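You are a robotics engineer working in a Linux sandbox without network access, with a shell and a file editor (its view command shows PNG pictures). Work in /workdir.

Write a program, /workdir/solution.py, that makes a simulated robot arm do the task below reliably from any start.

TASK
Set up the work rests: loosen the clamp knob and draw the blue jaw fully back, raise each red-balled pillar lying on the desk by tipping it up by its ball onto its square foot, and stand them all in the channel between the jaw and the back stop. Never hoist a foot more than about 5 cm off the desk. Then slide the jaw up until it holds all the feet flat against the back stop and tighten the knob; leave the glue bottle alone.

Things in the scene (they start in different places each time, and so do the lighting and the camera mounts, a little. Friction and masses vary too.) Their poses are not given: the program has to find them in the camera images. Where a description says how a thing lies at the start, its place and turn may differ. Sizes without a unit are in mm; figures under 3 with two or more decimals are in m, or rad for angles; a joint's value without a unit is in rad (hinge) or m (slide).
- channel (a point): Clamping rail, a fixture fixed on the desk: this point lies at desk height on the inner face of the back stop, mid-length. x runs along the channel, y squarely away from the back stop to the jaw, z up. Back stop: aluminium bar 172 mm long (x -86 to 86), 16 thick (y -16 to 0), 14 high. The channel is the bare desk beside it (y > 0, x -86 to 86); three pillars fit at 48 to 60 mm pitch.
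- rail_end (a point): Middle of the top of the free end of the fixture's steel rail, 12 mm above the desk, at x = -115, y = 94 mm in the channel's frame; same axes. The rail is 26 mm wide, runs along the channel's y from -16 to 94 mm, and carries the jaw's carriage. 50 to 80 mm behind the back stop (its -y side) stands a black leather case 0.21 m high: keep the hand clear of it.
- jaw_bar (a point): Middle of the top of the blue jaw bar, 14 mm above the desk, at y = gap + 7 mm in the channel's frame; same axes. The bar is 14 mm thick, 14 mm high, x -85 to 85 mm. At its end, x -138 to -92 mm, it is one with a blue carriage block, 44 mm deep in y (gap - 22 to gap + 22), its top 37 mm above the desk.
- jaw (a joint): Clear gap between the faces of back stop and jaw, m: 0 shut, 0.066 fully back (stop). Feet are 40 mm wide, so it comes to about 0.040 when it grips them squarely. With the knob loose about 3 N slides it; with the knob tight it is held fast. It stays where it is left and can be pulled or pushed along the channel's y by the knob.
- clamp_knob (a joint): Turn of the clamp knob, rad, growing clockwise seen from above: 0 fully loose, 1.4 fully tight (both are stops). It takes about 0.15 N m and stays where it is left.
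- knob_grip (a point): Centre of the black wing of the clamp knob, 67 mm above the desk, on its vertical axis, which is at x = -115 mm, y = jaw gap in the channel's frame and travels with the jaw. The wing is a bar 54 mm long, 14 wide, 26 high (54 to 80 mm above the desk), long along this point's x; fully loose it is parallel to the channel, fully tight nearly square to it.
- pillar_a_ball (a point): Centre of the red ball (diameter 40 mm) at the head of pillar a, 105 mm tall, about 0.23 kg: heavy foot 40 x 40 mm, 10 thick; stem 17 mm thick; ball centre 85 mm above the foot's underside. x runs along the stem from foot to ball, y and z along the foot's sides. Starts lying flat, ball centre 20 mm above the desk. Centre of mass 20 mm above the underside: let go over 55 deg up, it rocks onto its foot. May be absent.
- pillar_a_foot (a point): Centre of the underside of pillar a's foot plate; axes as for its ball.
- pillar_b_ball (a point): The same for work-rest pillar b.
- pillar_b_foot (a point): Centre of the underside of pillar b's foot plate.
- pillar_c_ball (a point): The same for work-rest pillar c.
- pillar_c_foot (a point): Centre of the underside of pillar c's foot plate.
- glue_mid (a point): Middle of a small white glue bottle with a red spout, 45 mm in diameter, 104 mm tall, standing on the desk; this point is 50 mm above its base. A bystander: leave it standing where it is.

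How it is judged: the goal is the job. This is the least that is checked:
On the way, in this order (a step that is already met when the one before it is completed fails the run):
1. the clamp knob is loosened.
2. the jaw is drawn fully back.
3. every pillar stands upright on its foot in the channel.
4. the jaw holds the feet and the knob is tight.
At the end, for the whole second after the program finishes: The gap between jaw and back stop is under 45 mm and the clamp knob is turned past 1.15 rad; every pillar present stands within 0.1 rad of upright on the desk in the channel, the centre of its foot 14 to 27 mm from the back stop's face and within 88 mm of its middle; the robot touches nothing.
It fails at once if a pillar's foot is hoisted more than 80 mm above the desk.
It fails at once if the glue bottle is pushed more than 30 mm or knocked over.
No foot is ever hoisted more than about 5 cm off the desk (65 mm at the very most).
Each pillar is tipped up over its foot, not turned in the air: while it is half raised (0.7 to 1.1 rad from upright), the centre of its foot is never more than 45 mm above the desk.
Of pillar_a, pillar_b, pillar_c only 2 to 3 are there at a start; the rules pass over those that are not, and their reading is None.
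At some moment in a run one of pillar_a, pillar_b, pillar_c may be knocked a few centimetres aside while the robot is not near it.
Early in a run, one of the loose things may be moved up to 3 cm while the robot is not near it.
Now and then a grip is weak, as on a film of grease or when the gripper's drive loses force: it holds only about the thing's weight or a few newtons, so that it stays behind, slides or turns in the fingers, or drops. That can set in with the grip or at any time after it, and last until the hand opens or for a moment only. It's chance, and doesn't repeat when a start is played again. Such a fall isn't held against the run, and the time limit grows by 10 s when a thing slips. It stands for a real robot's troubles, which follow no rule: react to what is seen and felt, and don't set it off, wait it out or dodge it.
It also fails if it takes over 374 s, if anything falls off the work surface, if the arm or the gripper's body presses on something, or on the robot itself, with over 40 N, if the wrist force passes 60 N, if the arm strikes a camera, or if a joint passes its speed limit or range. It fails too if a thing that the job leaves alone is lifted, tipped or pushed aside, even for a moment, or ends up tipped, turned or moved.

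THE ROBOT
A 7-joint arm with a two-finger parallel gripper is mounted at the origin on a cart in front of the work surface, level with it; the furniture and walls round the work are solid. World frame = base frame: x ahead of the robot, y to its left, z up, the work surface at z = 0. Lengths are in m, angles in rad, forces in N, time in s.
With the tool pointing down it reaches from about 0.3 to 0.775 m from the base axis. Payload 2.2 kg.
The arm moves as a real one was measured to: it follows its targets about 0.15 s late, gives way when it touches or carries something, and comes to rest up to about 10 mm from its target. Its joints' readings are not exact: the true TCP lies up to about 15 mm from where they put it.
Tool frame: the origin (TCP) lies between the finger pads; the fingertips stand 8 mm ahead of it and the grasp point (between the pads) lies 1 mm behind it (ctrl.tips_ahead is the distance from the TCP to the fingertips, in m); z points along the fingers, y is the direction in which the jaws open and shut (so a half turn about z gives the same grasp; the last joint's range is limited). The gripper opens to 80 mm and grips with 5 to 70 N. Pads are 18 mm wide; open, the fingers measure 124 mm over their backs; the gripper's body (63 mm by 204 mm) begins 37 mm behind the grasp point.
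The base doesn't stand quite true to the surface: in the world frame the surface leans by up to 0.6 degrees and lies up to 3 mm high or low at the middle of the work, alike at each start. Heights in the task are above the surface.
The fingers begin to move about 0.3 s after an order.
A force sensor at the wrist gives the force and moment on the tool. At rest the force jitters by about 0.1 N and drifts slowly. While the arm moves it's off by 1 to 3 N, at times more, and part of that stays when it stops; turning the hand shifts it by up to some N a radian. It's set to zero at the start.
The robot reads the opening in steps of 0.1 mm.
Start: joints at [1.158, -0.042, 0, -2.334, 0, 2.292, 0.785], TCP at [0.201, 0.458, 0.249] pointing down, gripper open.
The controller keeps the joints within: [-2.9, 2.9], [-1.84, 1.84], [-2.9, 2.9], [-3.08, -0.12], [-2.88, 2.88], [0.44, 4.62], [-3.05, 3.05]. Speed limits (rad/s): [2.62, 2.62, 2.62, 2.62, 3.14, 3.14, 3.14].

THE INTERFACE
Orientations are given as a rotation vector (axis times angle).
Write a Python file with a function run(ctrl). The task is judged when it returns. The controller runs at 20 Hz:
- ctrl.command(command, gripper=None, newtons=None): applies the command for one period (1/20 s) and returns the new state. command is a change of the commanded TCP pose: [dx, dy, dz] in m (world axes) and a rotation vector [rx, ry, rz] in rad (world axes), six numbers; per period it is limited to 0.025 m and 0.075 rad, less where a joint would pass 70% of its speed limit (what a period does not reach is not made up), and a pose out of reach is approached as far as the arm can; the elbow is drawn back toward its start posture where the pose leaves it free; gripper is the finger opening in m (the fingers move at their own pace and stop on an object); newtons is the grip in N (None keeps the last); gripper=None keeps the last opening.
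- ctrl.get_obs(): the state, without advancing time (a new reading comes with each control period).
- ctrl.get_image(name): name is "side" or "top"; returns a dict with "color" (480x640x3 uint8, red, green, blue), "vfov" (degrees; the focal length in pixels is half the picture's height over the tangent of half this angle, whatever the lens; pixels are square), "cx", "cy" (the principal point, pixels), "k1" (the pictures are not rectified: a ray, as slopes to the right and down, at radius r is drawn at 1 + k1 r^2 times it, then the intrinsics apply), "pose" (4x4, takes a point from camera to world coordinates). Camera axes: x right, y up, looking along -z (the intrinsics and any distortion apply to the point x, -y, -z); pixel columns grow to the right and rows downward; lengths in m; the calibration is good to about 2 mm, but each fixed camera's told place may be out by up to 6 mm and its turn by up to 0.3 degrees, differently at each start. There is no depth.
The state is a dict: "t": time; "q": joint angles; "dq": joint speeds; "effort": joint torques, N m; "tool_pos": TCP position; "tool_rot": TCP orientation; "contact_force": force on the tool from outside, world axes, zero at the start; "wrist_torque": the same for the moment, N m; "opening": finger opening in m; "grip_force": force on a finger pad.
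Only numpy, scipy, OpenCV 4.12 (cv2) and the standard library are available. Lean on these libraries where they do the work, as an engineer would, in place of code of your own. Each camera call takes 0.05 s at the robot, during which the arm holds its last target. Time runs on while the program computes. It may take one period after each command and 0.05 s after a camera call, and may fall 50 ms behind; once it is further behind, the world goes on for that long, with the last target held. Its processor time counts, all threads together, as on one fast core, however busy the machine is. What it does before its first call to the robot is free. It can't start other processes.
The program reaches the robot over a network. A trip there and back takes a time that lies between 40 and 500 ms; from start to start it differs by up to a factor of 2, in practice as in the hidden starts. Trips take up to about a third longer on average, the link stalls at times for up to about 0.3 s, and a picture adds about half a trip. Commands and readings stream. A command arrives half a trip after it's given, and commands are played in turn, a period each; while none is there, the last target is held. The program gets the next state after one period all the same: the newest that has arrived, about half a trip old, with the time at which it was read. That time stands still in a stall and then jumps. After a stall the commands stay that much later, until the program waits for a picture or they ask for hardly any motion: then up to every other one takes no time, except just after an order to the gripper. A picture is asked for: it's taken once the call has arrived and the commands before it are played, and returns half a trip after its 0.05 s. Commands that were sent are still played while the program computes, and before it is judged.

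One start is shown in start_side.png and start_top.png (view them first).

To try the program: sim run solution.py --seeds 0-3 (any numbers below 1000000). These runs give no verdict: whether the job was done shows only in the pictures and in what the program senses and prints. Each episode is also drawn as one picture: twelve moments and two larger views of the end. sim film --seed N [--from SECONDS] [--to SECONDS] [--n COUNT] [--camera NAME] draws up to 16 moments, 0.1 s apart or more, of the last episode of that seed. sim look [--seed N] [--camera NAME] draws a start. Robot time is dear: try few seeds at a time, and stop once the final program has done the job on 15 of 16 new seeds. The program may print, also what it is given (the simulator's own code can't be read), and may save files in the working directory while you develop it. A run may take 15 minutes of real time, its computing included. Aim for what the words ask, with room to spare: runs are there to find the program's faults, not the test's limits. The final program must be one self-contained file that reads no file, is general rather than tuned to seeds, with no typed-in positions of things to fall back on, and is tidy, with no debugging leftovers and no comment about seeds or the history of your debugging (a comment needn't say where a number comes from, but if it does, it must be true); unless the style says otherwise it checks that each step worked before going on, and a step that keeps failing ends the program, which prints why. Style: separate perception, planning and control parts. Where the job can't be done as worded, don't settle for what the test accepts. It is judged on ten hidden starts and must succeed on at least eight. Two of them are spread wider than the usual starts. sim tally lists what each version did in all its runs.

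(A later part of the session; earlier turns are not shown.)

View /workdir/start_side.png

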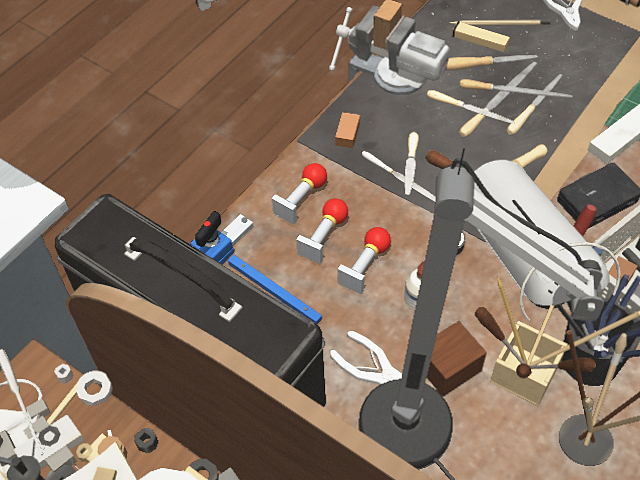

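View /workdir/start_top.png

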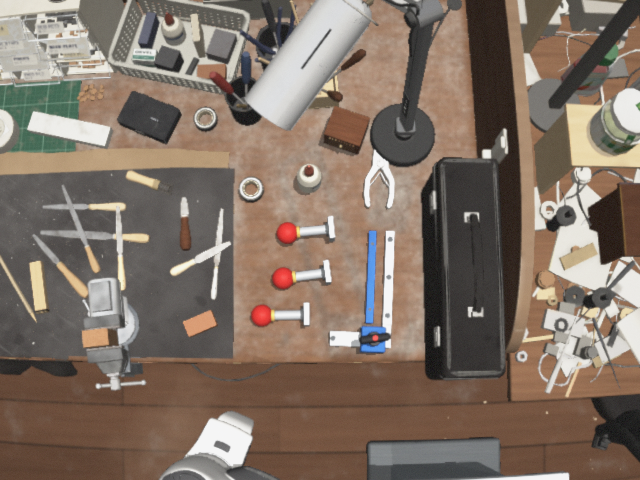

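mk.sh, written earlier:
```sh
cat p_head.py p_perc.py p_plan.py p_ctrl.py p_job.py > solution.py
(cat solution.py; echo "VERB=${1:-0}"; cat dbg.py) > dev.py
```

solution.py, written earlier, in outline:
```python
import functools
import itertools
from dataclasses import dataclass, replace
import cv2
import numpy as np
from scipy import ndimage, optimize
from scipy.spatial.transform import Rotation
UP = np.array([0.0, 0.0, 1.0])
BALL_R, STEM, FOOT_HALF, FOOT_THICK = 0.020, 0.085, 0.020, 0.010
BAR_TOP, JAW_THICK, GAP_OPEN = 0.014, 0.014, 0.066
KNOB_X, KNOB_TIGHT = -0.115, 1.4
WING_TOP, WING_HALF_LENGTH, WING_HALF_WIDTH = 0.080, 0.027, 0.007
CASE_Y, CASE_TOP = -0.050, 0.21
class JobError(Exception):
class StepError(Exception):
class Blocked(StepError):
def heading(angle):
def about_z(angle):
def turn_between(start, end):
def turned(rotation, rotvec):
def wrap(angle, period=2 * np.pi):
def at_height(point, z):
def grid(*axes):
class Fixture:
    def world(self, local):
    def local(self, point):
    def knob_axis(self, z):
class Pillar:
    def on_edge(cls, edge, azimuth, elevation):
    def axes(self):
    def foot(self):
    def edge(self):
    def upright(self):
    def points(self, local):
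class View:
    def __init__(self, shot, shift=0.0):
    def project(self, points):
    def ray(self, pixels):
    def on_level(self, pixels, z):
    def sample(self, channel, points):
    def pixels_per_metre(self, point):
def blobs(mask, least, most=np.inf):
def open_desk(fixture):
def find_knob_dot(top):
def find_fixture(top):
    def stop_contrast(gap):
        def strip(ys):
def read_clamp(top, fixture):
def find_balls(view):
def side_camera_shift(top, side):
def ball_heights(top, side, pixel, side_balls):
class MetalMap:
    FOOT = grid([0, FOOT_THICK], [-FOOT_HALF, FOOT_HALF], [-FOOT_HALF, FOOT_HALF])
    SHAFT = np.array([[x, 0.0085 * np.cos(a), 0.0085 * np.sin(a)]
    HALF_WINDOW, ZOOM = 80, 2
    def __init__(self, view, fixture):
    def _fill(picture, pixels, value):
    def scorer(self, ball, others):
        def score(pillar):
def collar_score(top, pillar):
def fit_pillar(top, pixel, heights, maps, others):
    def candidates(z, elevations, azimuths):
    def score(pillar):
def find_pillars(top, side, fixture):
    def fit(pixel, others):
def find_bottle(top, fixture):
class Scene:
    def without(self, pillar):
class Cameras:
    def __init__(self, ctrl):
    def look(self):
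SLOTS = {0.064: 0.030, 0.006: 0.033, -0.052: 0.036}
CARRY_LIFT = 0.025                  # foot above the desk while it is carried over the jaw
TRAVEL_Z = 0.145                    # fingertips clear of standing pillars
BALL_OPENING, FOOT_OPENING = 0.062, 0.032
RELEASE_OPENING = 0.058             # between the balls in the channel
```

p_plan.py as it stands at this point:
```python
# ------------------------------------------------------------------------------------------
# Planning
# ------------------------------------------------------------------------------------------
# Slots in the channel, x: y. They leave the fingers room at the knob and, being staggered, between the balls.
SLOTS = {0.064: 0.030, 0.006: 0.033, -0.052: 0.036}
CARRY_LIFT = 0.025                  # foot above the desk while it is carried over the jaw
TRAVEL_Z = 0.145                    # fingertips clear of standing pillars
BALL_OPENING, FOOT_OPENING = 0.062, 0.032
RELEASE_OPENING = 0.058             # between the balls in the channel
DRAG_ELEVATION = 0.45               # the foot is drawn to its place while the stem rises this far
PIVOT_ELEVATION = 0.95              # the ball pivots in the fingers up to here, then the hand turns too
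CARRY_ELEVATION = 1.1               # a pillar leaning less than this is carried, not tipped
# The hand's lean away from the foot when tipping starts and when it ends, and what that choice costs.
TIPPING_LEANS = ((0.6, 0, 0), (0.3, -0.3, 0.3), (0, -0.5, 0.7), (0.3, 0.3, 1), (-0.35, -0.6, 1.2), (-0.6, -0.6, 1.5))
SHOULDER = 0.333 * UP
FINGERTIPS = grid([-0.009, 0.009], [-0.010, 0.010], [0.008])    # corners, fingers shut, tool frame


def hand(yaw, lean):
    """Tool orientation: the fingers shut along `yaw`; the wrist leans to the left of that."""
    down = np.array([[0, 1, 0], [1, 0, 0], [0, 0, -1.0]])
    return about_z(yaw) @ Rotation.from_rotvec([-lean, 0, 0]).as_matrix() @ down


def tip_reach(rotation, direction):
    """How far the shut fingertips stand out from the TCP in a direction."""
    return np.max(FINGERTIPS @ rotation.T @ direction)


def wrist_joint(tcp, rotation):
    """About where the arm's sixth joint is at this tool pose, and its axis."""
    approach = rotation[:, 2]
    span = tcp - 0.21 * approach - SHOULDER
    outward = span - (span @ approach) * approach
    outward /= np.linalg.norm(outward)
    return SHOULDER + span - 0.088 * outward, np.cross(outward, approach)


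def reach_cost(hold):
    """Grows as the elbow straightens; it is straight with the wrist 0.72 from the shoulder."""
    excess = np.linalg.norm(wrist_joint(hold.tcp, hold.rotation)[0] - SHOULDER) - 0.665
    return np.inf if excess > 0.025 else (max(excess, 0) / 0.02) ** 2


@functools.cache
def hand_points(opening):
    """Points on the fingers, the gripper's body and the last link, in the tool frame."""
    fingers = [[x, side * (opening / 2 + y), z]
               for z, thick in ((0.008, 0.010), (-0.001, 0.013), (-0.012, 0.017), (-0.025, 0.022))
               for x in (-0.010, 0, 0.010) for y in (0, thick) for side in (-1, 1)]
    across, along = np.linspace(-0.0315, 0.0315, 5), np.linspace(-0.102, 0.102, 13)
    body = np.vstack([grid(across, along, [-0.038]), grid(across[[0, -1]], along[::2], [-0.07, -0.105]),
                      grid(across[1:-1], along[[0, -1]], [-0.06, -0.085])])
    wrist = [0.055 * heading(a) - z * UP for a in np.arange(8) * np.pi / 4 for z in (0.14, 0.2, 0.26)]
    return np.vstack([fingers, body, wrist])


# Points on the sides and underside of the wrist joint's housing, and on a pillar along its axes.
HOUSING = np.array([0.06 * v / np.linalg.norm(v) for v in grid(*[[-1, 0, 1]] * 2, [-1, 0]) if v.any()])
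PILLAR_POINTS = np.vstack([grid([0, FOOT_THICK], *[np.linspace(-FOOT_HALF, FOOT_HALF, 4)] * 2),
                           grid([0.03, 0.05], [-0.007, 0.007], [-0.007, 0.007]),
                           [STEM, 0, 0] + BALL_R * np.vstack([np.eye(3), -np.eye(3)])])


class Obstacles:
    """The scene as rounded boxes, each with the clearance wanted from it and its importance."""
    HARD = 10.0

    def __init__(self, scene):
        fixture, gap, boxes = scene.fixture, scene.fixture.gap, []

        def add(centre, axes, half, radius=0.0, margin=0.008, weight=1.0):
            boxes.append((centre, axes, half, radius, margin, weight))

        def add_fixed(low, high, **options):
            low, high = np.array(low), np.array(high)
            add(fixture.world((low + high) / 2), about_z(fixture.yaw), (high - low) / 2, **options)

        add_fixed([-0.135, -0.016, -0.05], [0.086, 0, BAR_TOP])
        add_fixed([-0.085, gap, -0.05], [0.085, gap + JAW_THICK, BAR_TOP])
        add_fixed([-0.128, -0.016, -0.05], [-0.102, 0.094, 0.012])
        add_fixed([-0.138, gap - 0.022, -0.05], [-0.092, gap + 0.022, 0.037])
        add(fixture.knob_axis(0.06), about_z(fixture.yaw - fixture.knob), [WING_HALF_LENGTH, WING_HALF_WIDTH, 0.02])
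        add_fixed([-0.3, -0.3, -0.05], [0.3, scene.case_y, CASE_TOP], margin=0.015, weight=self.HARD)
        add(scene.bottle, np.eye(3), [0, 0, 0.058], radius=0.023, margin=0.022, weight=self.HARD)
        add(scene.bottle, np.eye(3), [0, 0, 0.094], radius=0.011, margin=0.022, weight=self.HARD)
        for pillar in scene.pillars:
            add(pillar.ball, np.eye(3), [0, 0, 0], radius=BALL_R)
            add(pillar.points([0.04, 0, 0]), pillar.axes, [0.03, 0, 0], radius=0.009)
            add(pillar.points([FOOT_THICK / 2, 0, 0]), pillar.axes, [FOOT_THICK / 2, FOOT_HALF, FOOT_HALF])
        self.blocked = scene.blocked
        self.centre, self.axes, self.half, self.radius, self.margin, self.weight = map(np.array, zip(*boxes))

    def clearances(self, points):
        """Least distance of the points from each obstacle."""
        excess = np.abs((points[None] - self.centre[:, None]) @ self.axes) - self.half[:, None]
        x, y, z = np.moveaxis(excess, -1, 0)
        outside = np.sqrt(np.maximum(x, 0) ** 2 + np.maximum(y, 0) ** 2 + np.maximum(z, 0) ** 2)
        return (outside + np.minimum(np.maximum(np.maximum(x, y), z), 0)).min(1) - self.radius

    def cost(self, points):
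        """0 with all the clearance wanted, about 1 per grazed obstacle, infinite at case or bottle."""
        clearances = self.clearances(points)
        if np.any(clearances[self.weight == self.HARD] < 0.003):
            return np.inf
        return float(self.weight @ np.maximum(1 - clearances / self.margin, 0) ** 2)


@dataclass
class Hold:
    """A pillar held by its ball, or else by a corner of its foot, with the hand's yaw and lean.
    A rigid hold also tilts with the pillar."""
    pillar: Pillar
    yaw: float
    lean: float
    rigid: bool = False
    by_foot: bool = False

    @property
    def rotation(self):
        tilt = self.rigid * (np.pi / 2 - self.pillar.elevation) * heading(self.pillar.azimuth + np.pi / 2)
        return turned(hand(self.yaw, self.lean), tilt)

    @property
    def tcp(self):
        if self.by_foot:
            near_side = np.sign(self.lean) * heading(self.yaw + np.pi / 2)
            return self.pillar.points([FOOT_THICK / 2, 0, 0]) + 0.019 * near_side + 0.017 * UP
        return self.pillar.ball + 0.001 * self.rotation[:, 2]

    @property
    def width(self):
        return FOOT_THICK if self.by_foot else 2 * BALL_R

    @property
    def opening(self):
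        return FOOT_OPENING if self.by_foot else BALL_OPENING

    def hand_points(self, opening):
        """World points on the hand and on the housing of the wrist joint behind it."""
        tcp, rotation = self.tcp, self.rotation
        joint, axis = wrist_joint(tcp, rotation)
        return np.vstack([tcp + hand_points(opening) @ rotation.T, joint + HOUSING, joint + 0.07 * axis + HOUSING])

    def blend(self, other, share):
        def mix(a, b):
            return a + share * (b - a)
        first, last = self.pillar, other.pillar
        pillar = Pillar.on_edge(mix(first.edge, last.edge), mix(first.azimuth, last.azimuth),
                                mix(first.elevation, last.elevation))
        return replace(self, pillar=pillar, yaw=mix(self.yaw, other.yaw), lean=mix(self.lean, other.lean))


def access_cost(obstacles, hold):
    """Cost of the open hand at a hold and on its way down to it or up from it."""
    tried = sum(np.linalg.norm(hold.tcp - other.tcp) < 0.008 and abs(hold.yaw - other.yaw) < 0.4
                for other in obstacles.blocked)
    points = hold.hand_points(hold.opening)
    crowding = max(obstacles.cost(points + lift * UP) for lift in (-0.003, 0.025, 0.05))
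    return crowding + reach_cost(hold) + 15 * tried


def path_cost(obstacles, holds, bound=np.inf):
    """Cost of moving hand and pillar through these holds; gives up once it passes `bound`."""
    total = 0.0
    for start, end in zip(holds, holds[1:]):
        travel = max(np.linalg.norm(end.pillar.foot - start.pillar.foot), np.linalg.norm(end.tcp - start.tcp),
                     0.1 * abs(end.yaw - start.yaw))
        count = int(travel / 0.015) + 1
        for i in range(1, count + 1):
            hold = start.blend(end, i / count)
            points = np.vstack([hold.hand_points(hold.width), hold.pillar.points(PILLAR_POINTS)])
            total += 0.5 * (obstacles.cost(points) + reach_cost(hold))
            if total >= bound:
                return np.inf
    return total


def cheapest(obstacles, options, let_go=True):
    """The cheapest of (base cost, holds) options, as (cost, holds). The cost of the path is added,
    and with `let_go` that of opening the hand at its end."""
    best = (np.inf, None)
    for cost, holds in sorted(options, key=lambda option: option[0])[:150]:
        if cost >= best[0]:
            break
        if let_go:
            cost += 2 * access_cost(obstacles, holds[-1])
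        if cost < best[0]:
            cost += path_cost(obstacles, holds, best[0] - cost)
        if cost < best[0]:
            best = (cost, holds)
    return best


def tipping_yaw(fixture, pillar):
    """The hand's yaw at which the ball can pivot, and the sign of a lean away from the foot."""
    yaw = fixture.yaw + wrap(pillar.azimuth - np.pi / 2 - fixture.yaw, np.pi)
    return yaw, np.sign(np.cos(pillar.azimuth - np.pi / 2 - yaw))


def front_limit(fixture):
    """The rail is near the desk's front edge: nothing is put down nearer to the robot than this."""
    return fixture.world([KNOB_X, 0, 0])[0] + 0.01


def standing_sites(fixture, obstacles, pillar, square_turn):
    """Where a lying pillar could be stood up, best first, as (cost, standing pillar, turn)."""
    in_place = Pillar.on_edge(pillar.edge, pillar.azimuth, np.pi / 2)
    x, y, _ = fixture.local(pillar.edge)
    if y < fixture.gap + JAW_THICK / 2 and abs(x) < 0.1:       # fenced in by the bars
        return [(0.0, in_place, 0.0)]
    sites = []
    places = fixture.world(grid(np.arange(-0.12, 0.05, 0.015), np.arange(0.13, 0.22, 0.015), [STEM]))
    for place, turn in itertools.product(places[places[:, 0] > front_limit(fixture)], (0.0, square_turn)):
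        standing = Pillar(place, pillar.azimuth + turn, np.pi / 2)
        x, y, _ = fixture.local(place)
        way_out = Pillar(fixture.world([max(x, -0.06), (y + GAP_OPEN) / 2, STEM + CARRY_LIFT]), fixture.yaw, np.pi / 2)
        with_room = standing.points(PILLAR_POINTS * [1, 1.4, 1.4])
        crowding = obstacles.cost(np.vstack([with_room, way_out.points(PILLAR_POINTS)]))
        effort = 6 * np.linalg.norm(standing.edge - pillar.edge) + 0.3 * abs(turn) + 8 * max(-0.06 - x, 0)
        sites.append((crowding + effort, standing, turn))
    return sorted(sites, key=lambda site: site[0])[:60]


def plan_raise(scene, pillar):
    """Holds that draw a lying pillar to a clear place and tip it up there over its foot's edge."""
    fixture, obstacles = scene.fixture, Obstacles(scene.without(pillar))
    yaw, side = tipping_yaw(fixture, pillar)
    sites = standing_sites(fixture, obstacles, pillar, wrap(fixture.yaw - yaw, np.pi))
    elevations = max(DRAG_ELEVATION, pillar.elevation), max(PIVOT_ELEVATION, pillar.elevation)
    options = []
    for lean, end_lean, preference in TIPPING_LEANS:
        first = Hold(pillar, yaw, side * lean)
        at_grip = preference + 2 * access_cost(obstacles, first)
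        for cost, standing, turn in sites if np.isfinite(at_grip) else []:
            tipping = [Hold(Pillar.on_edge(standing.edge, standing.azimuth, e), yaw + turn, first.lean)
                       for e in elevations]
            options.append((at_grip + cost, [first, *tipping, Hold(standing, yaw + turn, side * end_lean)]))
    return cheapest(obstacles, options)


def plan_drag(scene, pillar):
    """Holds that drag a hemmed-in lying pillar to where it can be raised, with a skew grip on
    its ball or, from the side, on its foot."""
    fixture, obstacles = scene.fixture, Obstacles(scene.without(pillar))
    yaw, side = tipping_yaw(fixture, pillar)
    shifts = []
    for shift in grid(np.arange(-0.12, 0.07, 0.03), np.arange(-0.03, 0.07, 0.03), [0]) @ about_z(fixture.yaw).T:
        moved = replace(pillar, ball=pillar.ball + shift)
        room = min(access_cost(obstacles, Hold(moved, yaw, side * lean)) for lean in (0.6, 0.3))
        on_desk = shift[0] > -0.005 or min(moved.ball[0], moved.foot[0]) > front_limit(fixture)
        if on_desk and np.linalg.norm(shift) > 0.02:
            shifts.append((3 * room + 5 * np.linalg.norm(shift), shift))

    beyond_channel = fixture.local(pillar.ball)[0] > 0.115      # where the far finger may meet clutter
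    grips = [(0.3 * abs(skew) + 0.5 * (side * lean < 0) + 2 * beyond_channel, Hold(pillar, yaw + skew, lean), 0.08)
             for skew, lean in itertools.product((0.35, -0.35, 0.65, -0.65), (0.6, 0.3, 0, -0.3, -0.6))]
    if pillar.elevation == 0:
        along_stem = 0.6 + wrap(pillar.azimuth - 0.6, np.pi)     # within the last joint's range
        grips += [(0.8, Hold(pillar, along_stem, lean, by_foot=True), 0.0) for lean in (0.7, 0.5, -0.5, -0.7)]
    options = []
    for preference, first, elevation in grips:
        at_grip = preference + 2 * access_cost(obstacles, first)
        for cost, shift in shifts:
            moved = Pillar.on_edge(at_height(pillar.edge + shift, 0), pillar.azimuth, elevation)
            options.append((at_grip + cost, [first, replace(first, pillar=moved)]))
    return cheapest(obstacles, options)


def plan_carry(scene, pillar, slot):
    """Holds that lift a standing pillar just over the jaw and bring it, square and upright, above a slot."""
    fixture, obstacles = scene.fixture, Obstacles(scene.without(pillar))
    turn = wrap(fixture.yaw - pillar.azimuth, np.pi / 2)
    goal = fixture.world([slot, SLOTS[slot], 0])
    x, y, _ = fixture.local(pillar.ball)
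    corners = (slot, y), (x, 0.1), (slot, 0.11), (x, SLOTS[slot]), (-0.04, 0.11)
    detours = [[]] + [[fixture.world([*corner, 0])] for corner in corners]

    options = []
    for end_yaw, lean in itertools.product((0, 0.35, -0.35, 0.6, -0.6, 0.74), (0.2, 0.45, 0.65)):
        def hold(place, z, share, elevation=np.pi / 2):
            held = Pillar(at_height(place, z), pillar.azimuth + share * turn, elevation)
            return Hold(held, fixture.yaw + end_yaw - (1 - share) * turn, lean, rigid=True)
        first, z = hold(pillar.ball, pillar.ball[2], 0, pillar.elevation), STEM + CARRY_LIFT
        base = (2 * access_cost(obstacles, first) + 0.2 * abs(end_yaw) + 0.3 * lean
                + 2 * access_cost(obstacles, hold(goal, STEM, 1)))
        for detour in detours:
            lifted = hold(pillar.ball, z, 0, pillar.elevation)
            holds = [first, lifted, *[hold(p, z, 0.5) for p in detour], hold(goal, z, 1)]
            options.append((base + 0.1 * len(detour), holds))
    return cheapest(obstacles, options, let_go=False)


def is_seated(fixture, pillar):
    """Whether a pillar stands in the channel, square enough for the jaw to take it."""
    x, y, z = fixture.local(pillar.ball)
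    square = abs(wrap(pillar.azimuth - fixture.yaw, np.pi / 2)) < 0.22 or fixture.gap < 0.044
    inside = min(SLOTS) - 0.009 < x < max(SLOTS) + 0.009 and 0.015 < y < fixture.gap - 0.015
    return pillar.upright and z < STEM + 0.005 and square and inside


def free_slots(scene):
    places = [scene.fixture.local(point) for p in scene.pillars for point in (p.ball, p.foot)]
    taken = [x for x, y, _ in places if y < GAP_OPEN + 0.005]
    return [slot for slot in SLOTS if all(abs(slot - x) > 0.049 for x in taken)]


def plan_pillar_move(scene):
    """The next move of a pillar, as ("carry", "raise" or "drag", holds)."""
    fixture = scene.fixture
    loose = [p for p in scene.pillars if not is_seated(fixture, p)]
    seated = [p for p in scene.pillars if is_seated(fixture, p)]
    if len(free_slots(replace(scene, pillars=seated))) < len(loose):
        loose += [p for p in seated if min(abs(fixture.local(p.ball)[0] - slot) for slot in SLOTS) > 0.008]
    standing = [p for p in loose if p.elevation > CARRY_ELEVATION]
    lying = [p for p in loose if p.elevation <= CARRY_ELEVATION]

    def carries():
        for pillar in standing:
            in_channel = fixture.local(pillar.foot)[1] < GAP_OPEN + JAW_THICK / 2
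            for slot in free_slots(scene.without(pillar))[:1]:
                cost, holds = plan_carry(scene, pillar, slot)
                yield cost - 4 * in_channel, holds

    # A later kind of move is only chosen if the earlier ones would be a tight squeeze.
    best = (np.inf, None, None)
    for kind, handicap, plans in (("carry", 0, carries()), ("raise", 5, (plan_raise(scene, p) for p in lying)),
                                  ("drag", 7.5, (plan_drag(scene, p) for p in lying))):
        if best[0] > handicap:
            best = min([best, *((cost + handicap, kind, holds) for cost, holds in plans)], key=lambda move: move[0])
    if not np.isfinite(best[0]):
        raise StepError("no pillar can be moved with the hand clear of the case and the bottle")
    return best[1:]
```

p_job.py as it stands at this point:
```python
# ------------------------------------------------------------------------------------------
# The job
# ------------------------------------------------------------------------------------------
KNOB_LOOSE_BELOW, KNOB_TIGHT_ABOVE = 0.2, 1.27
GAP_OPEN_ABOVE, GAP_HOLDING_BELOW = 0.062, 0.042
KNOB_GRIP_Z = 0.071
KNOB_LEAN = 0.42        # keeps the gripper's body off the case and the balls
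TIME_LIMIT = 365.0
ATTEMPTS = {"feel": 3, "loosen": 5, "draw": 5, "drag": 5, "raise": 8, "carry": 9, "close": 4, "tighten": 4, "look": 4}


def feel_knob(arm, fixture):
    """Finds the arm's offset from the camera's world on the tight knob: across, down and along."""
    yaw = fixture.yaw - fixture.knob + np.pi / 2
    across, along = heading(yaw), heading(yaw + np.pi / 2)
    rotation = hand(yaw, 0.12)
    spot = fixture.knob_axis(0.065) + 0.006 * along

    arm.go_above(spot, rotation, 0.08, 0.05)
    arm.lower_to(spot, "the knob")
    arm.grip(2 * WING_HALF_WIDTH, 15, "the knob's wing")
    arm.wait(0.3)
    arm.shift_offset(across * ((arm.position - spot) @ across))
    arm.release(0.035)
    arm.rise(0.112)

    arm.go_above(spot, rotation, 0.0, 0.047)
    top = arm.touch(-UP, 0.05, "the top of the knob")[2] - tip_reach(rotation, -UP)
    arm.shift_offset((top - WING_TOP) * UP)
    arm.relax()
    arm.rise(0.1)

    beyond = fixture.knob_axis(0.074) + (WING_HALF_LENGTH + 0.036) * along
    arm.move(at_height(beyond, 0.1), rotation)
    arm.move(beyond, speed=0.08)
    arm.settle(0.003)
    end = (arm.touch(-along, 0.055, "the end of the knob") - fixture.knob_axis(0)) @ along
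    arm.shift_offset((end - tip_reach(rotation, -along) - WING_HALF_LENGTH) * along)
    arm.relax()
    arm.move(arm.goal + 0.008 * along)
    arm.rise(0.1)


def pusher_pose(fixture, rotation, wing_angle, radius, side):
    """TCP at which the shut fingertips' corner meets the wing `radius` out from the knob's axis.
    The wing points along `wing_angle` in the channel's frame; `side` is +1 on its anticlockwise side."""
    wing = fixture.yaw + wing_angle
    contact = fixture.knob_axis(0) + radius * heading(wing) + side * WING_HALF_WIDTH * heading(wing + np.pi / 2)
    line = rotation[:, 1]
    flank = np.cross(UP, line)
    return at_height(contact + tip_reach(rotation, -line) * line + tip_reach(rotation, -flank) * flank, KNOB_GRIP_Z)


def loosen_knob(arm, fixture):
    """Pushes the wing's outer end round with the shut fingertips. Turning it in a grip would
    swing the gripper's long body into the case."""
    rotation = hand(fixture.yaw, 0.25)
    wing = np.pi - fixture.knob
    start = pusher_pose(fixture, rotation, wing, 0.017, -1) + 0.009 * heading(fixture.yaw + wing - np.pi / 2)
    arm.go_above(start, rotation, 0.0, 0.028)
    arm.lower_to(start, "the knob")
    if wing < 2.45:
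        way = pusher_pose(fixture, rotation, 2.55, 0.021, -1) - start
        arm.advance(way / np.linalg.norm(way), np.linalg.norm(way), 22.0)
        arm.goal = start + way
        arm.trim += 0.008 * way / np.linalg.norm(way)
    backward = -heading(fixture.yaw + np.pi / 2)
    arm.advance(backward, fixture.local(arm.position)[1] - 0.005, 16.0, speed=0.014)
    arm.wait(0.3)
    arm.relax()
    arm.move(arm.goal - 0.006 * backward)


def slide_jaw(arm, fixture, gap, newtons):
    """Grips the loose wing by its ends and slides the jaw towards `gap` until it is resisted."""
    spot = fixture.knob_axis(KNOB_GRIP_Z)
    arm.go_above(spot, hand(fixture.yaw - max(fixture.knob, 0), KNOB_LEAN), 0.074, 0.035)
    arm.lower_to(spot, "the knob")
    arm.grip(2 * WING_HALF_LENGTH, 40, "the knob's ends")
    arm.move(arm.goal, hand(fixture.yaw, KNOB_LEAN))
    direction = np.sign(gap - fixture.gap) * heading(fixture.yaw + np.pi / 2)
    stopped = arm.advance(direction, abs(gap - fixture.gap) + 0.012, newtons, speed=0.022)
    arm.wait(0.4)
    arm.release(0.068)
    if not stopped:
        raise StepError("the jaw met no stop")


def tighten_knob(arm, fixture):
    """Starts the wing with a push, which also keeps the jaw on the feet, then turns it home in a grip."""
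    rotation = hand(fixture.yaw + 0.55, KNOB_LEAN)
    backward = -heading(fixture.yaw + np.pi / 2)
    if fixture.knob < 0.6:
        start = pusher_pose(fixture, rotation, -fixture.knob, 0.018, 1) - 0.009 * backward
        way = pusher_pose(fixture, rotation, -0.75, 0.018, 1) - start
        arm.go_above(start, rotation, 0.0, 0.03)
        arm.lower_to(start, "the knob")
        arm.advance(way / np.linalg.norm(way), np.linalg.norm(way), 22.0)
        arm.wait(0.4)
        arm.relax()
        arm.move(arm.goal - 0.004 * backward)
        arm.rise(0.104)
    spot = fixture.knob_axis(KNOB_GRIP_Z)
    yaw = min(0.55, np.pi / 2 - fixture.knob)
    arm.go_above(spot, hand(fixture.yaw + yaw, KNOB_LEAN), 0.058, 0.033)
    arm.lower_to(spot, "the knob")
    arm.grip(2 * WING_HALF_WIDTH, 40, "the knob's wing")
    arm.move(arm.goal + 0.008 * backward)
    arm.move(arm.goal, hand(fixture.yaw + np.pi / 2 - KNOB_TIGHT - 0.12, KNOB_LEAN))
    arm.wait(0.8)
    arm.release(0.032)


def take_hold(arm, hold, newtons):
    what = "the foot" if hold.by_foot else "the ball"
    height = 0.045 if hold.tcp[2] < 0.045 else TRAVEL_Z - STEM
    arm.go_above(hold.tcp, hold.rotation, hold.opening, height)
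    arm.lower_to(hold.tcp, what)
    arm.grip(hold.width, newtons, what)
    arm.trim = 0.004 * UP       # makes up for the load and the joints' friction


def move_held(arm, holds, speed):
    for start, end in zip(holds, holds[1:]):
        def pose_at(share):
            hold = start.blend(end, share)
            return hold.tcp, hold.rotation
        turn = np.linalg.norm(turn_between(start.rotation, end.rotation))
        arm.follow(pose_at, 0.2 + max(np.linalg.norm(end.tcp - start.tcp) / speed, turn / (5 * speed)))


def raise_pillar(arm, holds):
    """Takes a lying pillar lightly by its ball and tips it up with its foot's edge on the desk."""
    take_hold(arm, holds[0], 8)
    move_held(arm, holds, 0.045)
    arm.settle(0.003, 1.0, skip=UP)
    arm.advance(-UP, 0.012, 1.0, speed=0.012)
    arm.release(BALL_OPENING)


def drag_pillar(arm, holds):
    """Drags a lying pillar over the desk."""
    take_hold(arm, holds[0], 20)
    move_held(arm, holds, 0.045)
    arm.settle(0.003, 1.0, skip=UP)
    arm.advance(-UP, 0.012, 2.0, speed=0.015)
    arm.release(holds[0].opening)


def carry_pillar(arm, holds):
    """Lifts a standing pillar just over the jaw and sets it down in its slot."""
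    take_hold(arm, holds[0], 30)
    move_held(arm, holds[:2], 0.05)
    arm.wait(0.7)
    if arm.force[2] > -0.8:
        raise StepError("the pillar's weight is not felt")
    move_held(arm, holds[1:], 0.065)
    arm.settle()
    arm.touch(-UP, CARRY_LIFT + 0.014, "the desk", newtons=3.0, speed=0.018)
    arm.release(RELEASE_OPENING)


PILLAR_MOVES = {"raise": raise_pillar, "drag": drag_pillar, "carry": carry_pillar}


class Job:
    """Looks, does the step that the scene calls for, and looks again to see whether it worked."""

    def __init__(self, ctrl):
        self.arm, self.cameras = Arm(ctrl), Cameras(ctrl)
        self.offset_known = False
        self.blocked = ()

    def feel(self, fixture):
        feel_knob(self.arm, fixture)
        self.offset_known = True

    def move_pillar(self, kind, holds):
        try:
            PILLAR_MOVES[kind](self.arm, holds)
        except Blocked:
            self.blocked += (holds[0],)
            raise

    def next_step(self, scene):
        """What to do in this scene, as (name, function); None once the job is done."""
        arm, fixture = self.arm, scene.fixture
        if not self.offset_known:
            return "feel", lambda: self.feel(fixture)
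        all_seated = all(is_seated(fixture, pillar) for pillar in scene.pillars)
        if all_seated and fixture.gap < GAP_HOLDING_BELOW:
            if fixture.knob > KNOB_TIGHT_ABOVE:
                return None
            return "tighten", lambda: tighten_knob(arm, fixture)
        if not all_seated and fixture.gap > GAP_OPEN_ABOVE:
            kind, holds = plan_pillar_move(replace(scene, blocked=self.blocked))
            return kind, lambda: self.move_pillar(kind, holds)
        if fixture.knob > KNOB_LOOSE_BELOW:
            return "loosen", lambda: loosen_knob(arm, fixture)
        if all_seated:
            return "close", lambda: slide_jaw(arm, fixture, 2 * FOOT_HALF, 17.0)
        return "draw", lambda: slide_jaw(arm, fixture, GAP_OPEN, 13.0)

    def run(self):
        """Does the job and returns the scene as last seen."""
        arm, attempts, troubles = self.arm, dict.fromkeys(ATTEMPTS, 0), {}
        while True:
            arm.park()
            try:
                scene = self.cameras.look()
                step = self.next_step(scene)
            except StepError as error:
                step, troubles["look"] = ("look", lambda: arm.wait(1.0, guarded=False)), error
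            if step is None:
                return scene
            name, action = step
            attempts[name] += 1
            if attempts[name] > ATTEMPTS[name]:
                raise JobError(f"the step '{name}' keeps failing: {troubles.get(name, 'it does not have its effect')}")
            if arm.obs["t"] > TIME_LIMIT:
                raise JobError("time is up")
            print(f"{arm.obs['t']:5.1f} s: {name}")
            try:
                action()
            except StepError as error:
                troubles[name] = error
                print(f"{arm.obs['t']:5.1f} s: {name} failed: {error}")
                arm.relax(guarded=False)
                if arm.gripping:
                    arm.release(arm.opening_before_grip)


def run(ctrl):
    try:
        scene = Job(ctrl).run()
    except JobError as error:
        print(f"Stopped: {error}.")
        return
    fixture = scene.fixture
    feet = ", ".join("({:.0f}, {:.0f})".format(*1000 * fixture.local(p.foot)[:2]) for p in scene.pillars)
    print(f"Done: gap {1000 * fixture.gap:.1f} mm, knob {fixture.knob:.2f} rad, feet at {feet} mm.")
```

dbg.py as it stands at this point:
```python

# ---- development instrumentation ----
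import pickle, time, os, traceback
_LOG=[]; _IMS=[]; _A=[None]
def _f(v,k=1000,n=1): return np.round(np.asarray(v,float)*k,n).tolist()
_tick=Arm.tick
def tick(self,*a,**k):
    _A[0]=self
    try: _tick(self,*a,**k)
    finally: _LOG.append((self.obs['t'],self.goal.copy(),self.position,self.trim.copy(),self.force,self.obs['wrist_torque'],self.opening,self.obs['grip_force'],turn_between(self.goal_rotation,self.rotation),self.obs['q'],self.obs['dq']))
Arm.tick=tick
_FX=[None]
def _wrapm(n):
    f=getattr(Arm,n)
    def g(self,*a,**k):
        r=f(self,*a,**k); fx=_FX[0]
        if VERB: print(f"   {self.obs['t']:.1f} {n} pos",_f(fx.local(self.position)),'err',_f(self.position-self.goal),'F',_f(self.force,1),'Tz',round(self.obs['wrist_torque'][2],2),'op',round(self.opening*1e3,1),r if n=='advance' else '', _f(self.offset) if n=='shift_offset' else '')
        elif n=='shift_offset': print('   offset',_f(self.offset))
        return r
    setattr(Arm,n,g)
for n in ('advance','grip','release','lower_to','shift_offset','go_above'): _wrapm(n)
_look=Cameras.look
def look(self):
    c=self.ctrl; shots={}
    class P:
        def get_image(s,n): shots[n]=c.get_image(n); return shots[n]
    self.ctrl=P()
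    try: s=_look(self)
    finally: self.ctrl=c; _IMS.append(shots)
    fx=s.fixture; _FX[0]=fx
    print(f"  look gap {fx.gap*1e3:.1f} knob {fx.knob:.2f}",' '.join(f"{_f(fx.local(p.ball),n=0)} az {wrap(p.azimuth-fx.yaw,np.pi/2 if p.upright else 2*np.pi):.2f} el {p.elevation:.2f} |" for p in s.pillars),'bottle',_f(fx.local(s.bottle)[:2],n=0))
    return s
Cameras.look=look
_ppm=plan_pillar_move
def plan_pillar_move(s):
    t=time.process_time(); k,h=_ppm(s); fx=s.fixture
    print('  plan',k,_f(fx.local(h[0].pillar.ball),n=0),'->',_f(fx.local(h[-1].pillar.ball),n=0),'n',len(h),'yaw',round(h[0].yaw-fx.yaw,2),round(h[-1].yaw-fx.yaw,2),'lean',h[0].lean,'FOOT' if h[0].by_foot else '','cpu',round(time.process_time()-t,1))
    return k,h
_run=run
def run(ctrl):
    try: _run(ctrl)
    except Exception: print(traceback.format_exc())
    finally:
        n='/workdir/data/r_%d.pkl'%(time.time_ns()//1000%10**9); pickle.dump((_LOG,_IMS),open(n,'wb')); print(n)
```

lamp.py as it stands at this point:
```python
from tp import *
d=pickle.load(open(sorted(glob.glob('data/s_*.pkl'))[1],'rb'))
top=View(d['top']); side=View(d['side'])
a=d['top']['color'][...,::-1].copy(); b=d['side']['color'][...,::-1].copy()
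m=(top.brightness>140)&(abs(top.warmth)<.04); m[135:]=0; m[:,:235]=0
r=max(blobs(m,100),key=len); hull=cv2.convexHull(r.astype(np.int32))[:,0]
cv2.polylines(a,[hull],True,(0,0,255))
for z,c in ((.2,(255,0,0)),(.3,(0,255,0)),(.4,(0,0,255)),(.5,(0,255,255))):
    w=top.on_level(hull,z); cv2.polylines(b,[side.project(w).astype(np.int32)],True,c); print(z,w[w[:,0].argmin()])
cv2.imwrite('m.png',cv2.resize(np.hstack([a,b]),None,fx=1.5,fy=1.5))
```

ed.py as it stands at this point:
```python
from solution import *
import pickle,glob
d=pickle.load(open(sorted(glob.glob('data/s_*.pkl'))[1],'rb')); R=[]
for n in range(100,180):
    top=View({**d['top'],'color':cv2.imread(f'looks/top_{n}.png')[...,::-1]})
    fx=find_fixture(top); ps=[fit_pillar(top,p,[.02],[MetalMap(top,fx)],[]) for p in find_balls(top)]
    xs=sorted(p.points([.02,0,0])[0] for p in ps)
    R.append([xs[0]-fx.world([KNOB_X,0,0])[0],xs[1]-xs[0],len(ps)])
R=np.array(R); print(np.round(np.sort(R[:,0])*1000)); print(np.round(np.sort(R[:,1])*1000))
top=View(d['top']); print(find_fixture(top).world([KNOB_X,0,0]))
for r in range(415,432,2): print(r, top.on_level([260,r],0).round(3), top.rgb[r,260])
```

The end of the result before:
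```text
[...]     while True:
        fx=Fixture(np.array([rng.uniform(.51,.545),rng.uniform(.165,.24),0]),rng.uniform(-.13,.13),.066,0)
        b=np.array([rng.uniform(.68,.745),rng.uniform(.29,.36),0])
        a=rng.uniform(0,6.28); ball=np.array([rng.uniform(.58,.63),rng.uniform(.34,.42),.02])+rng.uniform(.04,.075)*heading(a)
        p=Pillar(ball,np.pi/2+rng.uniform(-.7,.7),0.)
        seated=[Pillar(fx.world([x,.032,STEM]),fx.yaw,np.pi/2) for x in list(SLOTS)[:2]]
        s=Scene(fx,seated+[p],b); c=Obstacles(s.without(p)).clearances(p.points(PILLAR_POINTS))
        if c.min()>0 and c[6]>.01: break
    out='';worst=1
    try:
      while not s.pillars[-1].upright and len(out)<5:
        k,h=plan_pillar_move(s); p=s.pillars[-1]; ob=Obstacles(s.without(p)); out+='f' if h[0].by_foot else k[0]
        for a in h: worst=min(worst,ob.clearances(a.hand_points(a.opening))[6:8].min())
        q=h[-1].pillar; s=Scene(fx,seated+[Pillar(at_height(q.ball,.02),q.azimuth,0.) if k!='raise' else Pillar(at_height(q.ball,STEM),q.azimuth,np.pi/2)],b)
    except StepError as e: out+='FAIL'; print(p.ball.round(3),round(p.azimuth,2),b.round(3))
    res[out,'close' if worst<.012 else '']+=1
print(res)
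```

```bash
cd /workdir && cat > edit.py <<'E'
def sub(f,a,b):
    s=open(f).read(); assert s.count(a)==1,(f,a,s.count(a)); open(f,'w').write(s.replace(a,b))
P='p_plan.py'
sub(P,'''BALL_OPENING, FOOT_OPENING = 0.062, 0.032
''','''# The parts a pillar can be held by: their width and the fingers' opening on the way to them.
GRIPS = {"ball": (2 * BALL_R, 0.062), "stem": (0.017, 0.058), "foot": (FOOT_THICK, 0.032)}
''')
sub(P,'''    """A pillar held by its ball, or else by a corner of its foot, with the hand's yaw and lean.
    A rigid hold also tilts with the pillar."""''','''    """A pillar held by one of its parts, with the hand's yaw and lean.
    A rigid hold also tilts with the pillar."""''')
sub(P,'''    by_foot: bool = False
''','''    part: str = "ball"
''')
sub(P,'''        if self.by_foot:
            near_side''','''        if self.part == "stem":
            return self.pillar.points([0.037, 0, 0]) - 0.002 * UP
        if self.part == "foot":
            near_side''')
sub(P,"return FOOT_THICK if self.by_foot else 2 * BALL_R","return GRIPS[self.part][0]")
sub(P,"return FOOT_OPENING if self.by_foot else BALL_OPENING","return GRIPS[self.part][1]")
sub(P,"by_foot=True",'part="foot"')
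sub(P,'''            total += 0.5 * (obstacles.cost(points) + reach_cost(hold))
''','''            total += 0.5 * (obstacles.cost(points) + reach_cost(hold))
            if hold.rigid:      # a carried foot that catches on something shoves it along
                total += 1.5 * obstacles.cost(hold.pillar.points(PILLAR_POINTS * [1, 1.1, 1.1]))
''')
sub(P,'''def front_limit(fixture):
    """The rail is near the desk's front edge: nothing is put down nearer to the robot than this."""
    return fixture.world([KNOB_X, 0, 0])[0] + 0.01
''','''def edge_distance(fixture, point):
    """About how far a point is from the desk's front edge, which runs some 4 cm in front of the rail."""
    return point[..., 0] - fixture.world([KNOB_X, 0, 0])[0] + 0.04


def fall_risk(fixture, pillar):
    """The share of directions in which a shove of 8 cm would take a pillar over the desk's edge."""
    centre_of_mass = pillar.points([0.02, 0, 0])
    return np.arccos(np.clip(edge_distance(fixture, centre_of_mass) / 0.08, 0, 1)) / np.pi
''')
sub(P,"places[places[:, 0] > front_limit(fixture)]","places[edge_distance(fixture, places) > 0.05]")
sub(P,"sites.append((crowding + effort, standing, turn))","sites.append((crowding + effort + 4 * fall_risk(fixture, standing), standing, turn))")
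sub(P,"min(moved.ball[0], moved.foot[0]) > front_limit(fixture)","edge_distance(fixture, np.array([moved.ball, moved.foot])).min() > 0.05")
sub(P,'''def plan_carry(scene, pillar, slot):''','''def plan_secure(scene):
    """Holds that slide the lying pillar nearest to the desk's edge away from it by its stem;
    None if it lies safely or has no room to go."""
    fixture = scene.fixture
    pillar = max(scene.pillars, key=lambda p: fall_risk(fixture, p))
    risk = fall_risk(fixture, pillar)
    if risk < 0.1 or pillar.elevation > 0:
        return None
    obstacles = Obstacles(scene.without(pillar))
    yaw, side = tipping_yaw(fixture, pillar)
    first = Hold(pillar, yaw, 0.0, part="stem")
    at_grip = access_cost(obstacles, first)
    options = []
    for shift, turn in itertools.product(grid(np.arange(0.01, 0.085, 0.01), [-0.02, 0, 0.02, 0.04], [0]),
                                         (0, 0.25, -0.25, 0.5, -0.5)):
        moved = Pillar.on_edge(pillar.edge + shift, pillar.azimuth + turn, 0.0)
        if abs(yaw + turn - fixture.yaw) < 0.6:
            room = access_cost(obstacles, Hold(moved, yaw + turn, side * 0.3))
            room += obstacles.cost(moved.points(PILLAR_POINTS * [1, 1.3, 1]))
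            effort = 5 * np.linalg.norm(shift) + 0.5 * abs(turn)
            options.append((at_grip + room + effort + 12 * fall_risk(fixture, moved),
                            [first, replace(first, pillar=moved, yaw=yaw + turn)]))
    cost, holds = cheapest(obstacles, options, let_go=False)
    return holds if cost < 12 * risk else None


def plan_carry(scene, pillar, slot):''')
sub(P,'''    corners = (slot, y), (x, 0.1), (slot, 0.11), (x, SLOTS[slot]), (-0.04, 0.11)
    detours = [[]] + [[fixture.world([*corner, 0])] for corner in corners]
''','''    detours = ([], [(slot, y)], [(x, 0.1)], [(slot, 0.11)], [(x, SLOTS[slot])], [(-0.04, 0.11)],
               [(-0.064, y), (-0.064, SLOTS[slot])],            # alongside the carriage
               [(x, 0.235), (slot, 0.235)])                     # round the lying pillars
''')
sub(P,"*[hold(p, z, 0.5) for p in detour], hold(goal, z, 1)]","*[hold(fixture.world([*corner, 0]), z, 1) for corner in detour], hold(goal, z, 1)]")
sub(P,'''    # A later kind of move is only''','''    def raises():
        for pillar in lying:
            cost, holds = plan_raise(scene, pillar)
            yield cost + 4 * (0.5 - fall_risk(fixture, pillar)), holds

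    # A later kind of move is only''')
sub(P,'''("raise", 5, (plan_raise(scene, p) for p in lying)),
                                  ("drag", 7.5,''','''("raise", 3, raises()),
                                  ("drag", 7.5,''')
J='p_job.py'
sub(J,'''ATTEMPTS = {"feel": 3, "loosen": 5, "draw": 5, "drag": 5, "raise": 8, "carry": 9, "close": 4, "tighten": 4, "look": 4}''',
'''ATTEMPTS = {"look": 4, "secure": 2, "feel": 3, "loosen": 5, "draw": 5, "drag": 5, "raise": 8, "carry": 9,
            "close": 4, "tighten": 4}''')
sub(J,'''    what = "the foot" if hold.by_foot else "the ball"
''','''    what = f"the {hold.part}"
''')
sub(J,"arm.release(BALL_OPENING)","arm.release(holds[0].opening)")
sub(J,'''def raise_pillar(arm, holds):''','''def secure_pillar(arm, holds):
    """Slides a lying pillar by its stem. This grip forgives the arm's offset, but for its height,
    which is felt on the desk."""
    hold = holds[0]
    arm.go_above(hold.tcp, hold.rotation, hold.opening, 0.045)
    arm.lower_to(hold.tcp + 0.008 * UP, "the stem")
    desk = arm.touch(-UP, 0.035, "the desk", newtons=3.0)[2] - tip_reach(hold.rotation, -UP)
    arm.shift_offset(desk * UP)
    arm.relax()
    arm.move(hold.tcp)
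    arm.settle(0.002, 1.0)
    arm.grip(hold.width, 25, "the stem")
    move_held(arm, holds, 0.045)
    arm.settle(0.003, 1.0, skip=UP)
    arm.release(0.03)


def raise_pillar(arm, holds):''')
sub(J,'''    move_held(arm, holds[1:], 0.065)
    arm.settle()
    arm.touch(-UP, CARRY_LIFT + 0.014, "the desk", newtons=3.0, speed=0.018)
    arm.release(RELEASE_OPENING)
''','''    if set_down(arm, holds[1:]) > 0.010:
        set_down(arm, holds[:0:-1])
        raise StepError("the foot came down on something, so it was taken back")
    arm.release(RELEASE_OPENING)
''')
sub(J,'''def carry_pillar(arm, holds):''','''def set_down(arm, holds):
    """Carries a lifted pillar through the holds, lowers it, and returns the height at which its foot rests."""
    arm.move(holds[0].tcp, holds[0].rotation, speed=0.05)
    move_held(arm, holds, 0.065)
    arm.settle()
    return arm.touch(-UP, CARRY_LIFT + 0.014, "the desk", newtons=3.0, speed=0.018)[2] - STEM


def carry_pillar(arm, holds):''')
sub(J,'''PILLAR_MOVES = {"raise"''','''PILLAR_MOVES = {"secure": secure_pillar, "raise"''')
sub(J,'''        self.blocked = ()

''','''        self.blocked = ()
        self.attempts = dict.fromkeys(ATTEMPTS, 0)

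''')
sub(J,'''        if not self.offset_known:
''','''        if not self.offset_known:
            # Securing is a precaution: the job goes on if it cannot be done.
            holds = self.attempts["secure"] < ATTEMPTS["secure"] and plan_secure(replace(scene, blocked=self.blocked))
            if holds:
                return "secure", lambda: self.move_pillar("secure", holds)
''')
sub(J,"arm, attempts, troubles = self.arm, dict.fromkeys(ATTEMPTS, 0), {}","arm, attempts, troubles = self.arm, self.attempts, {}")
sub('dbg.py',"'FOOT' if h[0].by_foot else ''","h[0].part")
E
python3 edit.py && sh mk.sh 0 && cat > tsec.py <<'E'
from solution import *
import pickle,glob,time,os,sys
if not os.path.exists('scenes.pkl'):
    d=pickle.load(open(sorted(glob.glob('data/s_*.pkl'))[1],'rb')); S=[]
    for n in range(100,180):
        top=View({**d['top'],'color':cv2.imread(f'looks/top_{n}.png')[...,::-1]})
        fx=read_clamp(top,find_fixture(top)); ps=[fit_pillar(top,p,[.02],[MetalMap(top,fx)],[]) for p in find_balls(top)]
        S.append(Scene(fx,ps,find_bottle(top,fx)))
    pickle.dump(S,open('scenes.pkl','wb'))
S=pickle.load(open('scenes.pkl','rb')); R=[]
def one(a):
    n,s=a; fx=s.fixture; r0=np.mean([fall_risk(fx,p) for p in s.pillars]); t=time.process_time(); h=plan_secure(s); t=time.process_time()-t
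    out=f'{n+100} {len(s.pillars)} d {min(edge_distance(fx,p.points([.02,0,0])) for p in s.pillars)*1e3:.0f}'
    if h:
        p=h[0].pillar; ob=Obstacles(s.without(p)); s=replace(s,pillars=s.without(p).pillars+[h[-1].pillar])
        out+=f" -> {edge_distance(fx,h[-1].pillar.points([.02,0,0]))*1e3:.0f} dy {(h[1].pillar.edge-p.edge)[1]*1e3:.0f} turn {h[1].yaw-h[0].yaw:.2f} clr {ob.clearances(h[0].hand_points(h[0].opening)).min()*1e3:.0f} {ob.clearances(h[1].pillar.points(PILLAR_POINTS)).min()*1e3:.0f} t {t:.1f} again {bool(plan_secure(s))}"
    r1=np.mean([fall_risk(fx,p) for p in s.pillars]); fx.gap=.066; fx.knob=0; seq=''; worst=1; T=0
    for p in s.pillars:
        y=fx.local(p.points(PILLAR_POINTS))[:,1].min()
        if y<.08: p.ball=p.ball+(0.08-y)*heading(fx.yaw+np.pi/2)
    try:
      while not all(is_seated(fx,p) for p in s.pillars) and len(seq)<12:
        t=time.process_time(); k,h=plan_pillar_move(s); T+=time.process_time()-t; p=min(s.pillars,key=lambda p:np.linalg.norm(p.ball-h[0].pillar.ball)); ob=Obstacles(s.without(p)); seq+=k[0]
        if k=='carry':
            for a,b in zip(h[1:],h[2:]):
                for u in np.linspace(0,1,20): worst=min(worst,ob.clearances(a.blend(b,u).pillar.points(PILLAR_POINTS)).min())
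        q=h[-1].pillar; s=Scene(fx,s.without(p).pillars+[Pillar(at_height(q.ball,.02),q.azimuth,0.) if k=='drag' else Pillar(at_height(q.ball,STEM),q.azimuth,np.pi/2)],s.bottle)
    except StepError: seq+='FAIL'
    return out+f' | {seq} carry clr {worst*1e3:.0f} cpu {T:.1f}',r0,r1
import multiprocessing as mp
R=mp.Pool(4).map(one,list(enumerate(S)))
for r in R: print(r[0])
print(np.mean([r[1] for r in R]),np.mean([r[2] for r in R]))
E
OMP_NUM_THREADS=1 python3 tsec.py
```

```text
100 2 d 108 | rcrc carry clr 11 cpu 0.4
101 3 d 36 -> 62 dy -20 turn 0.25 clr 6 14 t 0.1 again False | rcdddddrcrc carry clr 9 cpu 4.9
102 3 d 52 -> 82 dy 20 turn 0.00 clr 16 32 t 0.1 again False | rdrccrc carry clr -3 cpu 4.1
103 2 d 60 -> 80 dy 0 turn 0.00 clr 25 34 t 0.1 again False | rcrc carry clr 10 cpu 0.4
104 2 d 28 -> 88 dy 20 turn 0.00 clr 16 23 t 0.1 again False | rcrc carry clr 2 cpu 0.7
105 3 d 63 -> 83 dy 0 turn 0.00 clr 7 11 t 0.1 again False | rdrcdrcc carry clr 10 cpu 5.6
106 2 d 161 | rcdrc carry clr 11 cpu 0.5
107 2 d 96 | rcrc carry clr 9 cpu 0.4
108 2 d 82 | rcrc carry clr 11 cpu 0.3
109 2 d 47 -> 87 dy 40 turn 0.00 clr 16 28 t 0.1 again False | rrcc carry clr 11 cpu 0.9
110 3 d 125 | rcrcdrc carry clr 11 cpu 0.8
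111 3 d 79 | rcrcdrc carry clr 11 cpu 1.1
112 3 d 66 -> 86 dy 20 turn 0.00 clr 16 36 t 0.1 again False | rcrcrc carry clr 9 cpu 0.8
113 2 d 161 | rcdrc carry clr 11 cpu 0.5
114 2 d 68 -> 88 dy 0 turn 0.00 clr 24 53 t 0.1 again False | rcrc carry clr 6 cpu 0.9
115 2 d 86 | rcrc carry clr 7 cpu 0.4
116 3 d 36 -> 81 dy 40 turn 0.25 clr 16 29 t 0.1 again False | rcrcrc carry clr 9 cpu 0.8
117 3 d 35 -> 70 dy 40 turn 0.25 clr 13 12 t 0.1 again False | rcdddddddddd carry clr 11 cpu 8.3
118 2 d 47 -> 82 dy 20 turn 0.25 clr 16 17 t 0.1 again False | rrcc carry clr 11 cpu 1.4
119 3 d 34 -> 84 dy 20 turn 0.00 clr 17 30 t 0.1 again False | rcrcdrc carry clr 6 cpu 1.2
120 2 d 41 -> 81 dy 0 turn 0.00 clr 54 33 t 0.1 again False | rcdrc carry clr 11 cpu 0.4
121 3 d 66 -> 86 dy 0 turn 0.00 clr 16 28 t 0.1 again False | rcdrcdrc carry clr 11 cpu 1.2
122 2 d 92 | rcdrc carry clr 11 cpu 0.5
123 2 d 49 -> 89 dy 40 turn 0.00 clr 14 17 t 0.1 again False | rcrc carry clr 11 cpu 0.7
124 3 d 64 -> 84 dy 20 turn 0.00 clr 16 33 t 0.1 again False | rcrcrc carry clr 6 cpu 1.0
125 2 d 64 -> 84 dy 20 turn 0.00 clr 17 19 t 0.1 again False | rcrc carry clr 11 cpu 0.8
126 2 d 153 | drcrc carry clr 11 cpu 1.2
127 2 d 37 -> 82 dy 40 turn -0.25 clr 17 9 t 0.1 again False | rcrc carry clr 11 cpu 0.6
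128 3 d 108 | drcrcdrc carry clr 11 cpu 1.5
129 2 d 105 | rcrc carry clr 11 cpu 0.4
130 2 d 46 -> 86 dy 0 turn 0.00 clr 21 54 t 0.1 again False | rcrc carry clr 7 cpu 0.7
131 2 d 87 | rcrc carry clr 11 cpu 0.4
132 3 d 48 -> 88 dy 0 turn 0.50 clr 16 16 t 0.1 again False | rcrcrc carry clr 9 cpu 0.8
133 2 d 84 | rcrc carry clr 11 cpu 0.4
134 2 d 96 | rcrc carry clr 11 cpu 0.5
135 2 d 128 | rcrc carry clr 11 cpu 0.3
136 2 d 115 | rcrc carry clr 11 cpu 0.4
137 3 d 65 -> 85 dy 20 turn 0.00 clr 15 29 t 0.1 again False | rcrcdrc carry clr 6 cpu 1.4
138 2 d 99 | rcrc carry clr 11 cpu 0.4
139 2 d 124 | rcrc carry clr 11 cpu 0.4
140 3 d 55 -> 85 dy -20 turn 0.50 clr 16 11 t 0.1 again False | rcrcdrc carry clr 11 cpu 0.8
141 2 d 103 | rcrc carry clr 11 cpu 0.5
142 2 d 112 | rcrc carry clr 11 cpu 0.4
143 3 d 22 -> 82 dy 20 turn 0.00 clr 17 29 t 0.1 again False | rcrcdrc carry clr 8 cpu 0.9
144 2 d 102 | rcrc carry clr 11 cpu 0.4
145 2 d 52 -> 82 dy 0 turn 0.00 clr 22 32 t 0.1 again False | rcrc carry clr 11 cpu 0.4
146 2 d 92 | rcrc carry clr 9 cpu 0.5
147 3 d 55 -> 70 dy 20 turn -0.25 clr 5 10 t 0.1 again False | drcddrcrc carry clr 10 cpu 4.0
148 3 d 43 -> 83 dy 20 turn 0.00 clr 17 23 t 0.1 again False | rcrcdrc carry clr 6 cpu 1.2
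149 2 d 91 | rcrc carry clr 9 cpu 0.4
150 3 d 116 | rcrcdrc carry clr 9 cpu 0.8
151 2 d 58 -> 78 dy 0 turn 0.50 clr 13 8 t 0.1 again False | rcrc carry clr 4 cpu 0.8
152 3 d 49 -> 79 dy 0 turn 0.50 clr 11 13 t 0.1 again False | rcrcrc carry clr -3 cpu 1.1
153 3 d 65 -> 80 dy 0 turn 0.25 clr 16 34 t 0.1 again False | rcrcdrc carry clr 7 cpu 1.5
154 3 d 64 -> 84 dy 20 turn 0.00 clr 9 24 t 0.1 again False | rcrcrc carry clr 11 cpu 1.6
155 3 d 109 | rcrcdrc carry clr 8 cpu 1.2
156 3 d 49 -> 89 dy 20 turn 0.00 clr 17 24 t 0.1 again False | rdrccdrc carry clr 6 cpu 3.9
157 2 d 141 | rcrc carry clr 11 cpu 0.4
158 2 d 58 -> 83 dy 20 turn 0.25 clr 17 23 t 0.1 again False | rcrc carry clr 6 cpu 0.7
159 3 d 58 -> 83 dy 20 turn 0.25 clr 15 24 t 0.1 again False | rcrcrc carry clr 6 cpu 1.1
160 2 d 34 -> 84 dy 0 turn 0.00 clr 17 29 t 0.1 again False | rcrc carry clr 9 cpu 0.4
161 3 d 26 -> 57 dy 0 turn 0.50 clr 7 14 t 0.1 again False | rcrcrc carry clr 8 cpu 1.0
162 3 d 74 -> 89 dy -20 turn 0.25 clr 12 25 t 0.1 again False | rcrcrc carry clr 11 cpu 0.8
163 3 d 52 -> 72 dy 0 turn 0.00 clr 7 9 t 0.1 again False | ddddddrcdddd carry clr 11 cpu 9.0
164 3 d 112 | rcrcrc carry clr 11 cpu 1.2
165 2 d 65 -> 85 dy 0 turn 0.00 clr 23 66 t 0.1 again False | rcrc carry clr 9 cpu 0.4
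166 3 d 118 | rcrcdrc carry clr 11 cpu 0.9
167 3 d 88 | rcrcdrc carry clr 11 cpu 0.8
168 2 d 91 | rcrc carry clr 9 cpu 0.4
169 3 d 75 -> 85 dy 20 turn 0.00 clr 5 27 t 0.1 again False | rcrcdrc carry clr 6 cpu 1.4
170 3 d 51 -> 81 dy 40 turn 0.00 clr 16 18 t 0.1 again False | rcrcdrc carry clr 6 cpu 1.1
171 2 d 28 -> 83 dy 40 turn 0.25 clr 17 16 t 0.1 again False | rcrc carry clr 6 cpu 0.6
172 3 d 98 | rcrcdrc carry clr 8 cpu 1.2
173 2 d 100 | rcrc carry clr 9 cpu 0.6
174 2 d 109 | rcrc carry clr 11 cpu 0.4
175 2 d 95 | rcrc carry clr 11 cpu 0.5
176 3 d 77 | rcrcdrc carry clr 11 cpu 0.9
177 2 d 94 | rcrc carry clr 8 cpu 0.4
178 3 d 51 -> 81 dy 20 turn 0.00 clr 11 12 t 0.1 again False | rcrcrc carry clr 6 cpu 0.9
179 3 d 81 | rcrrcc carry clr 9 cpu 1.2
0.05791194790091632 0.004974592927038708
```

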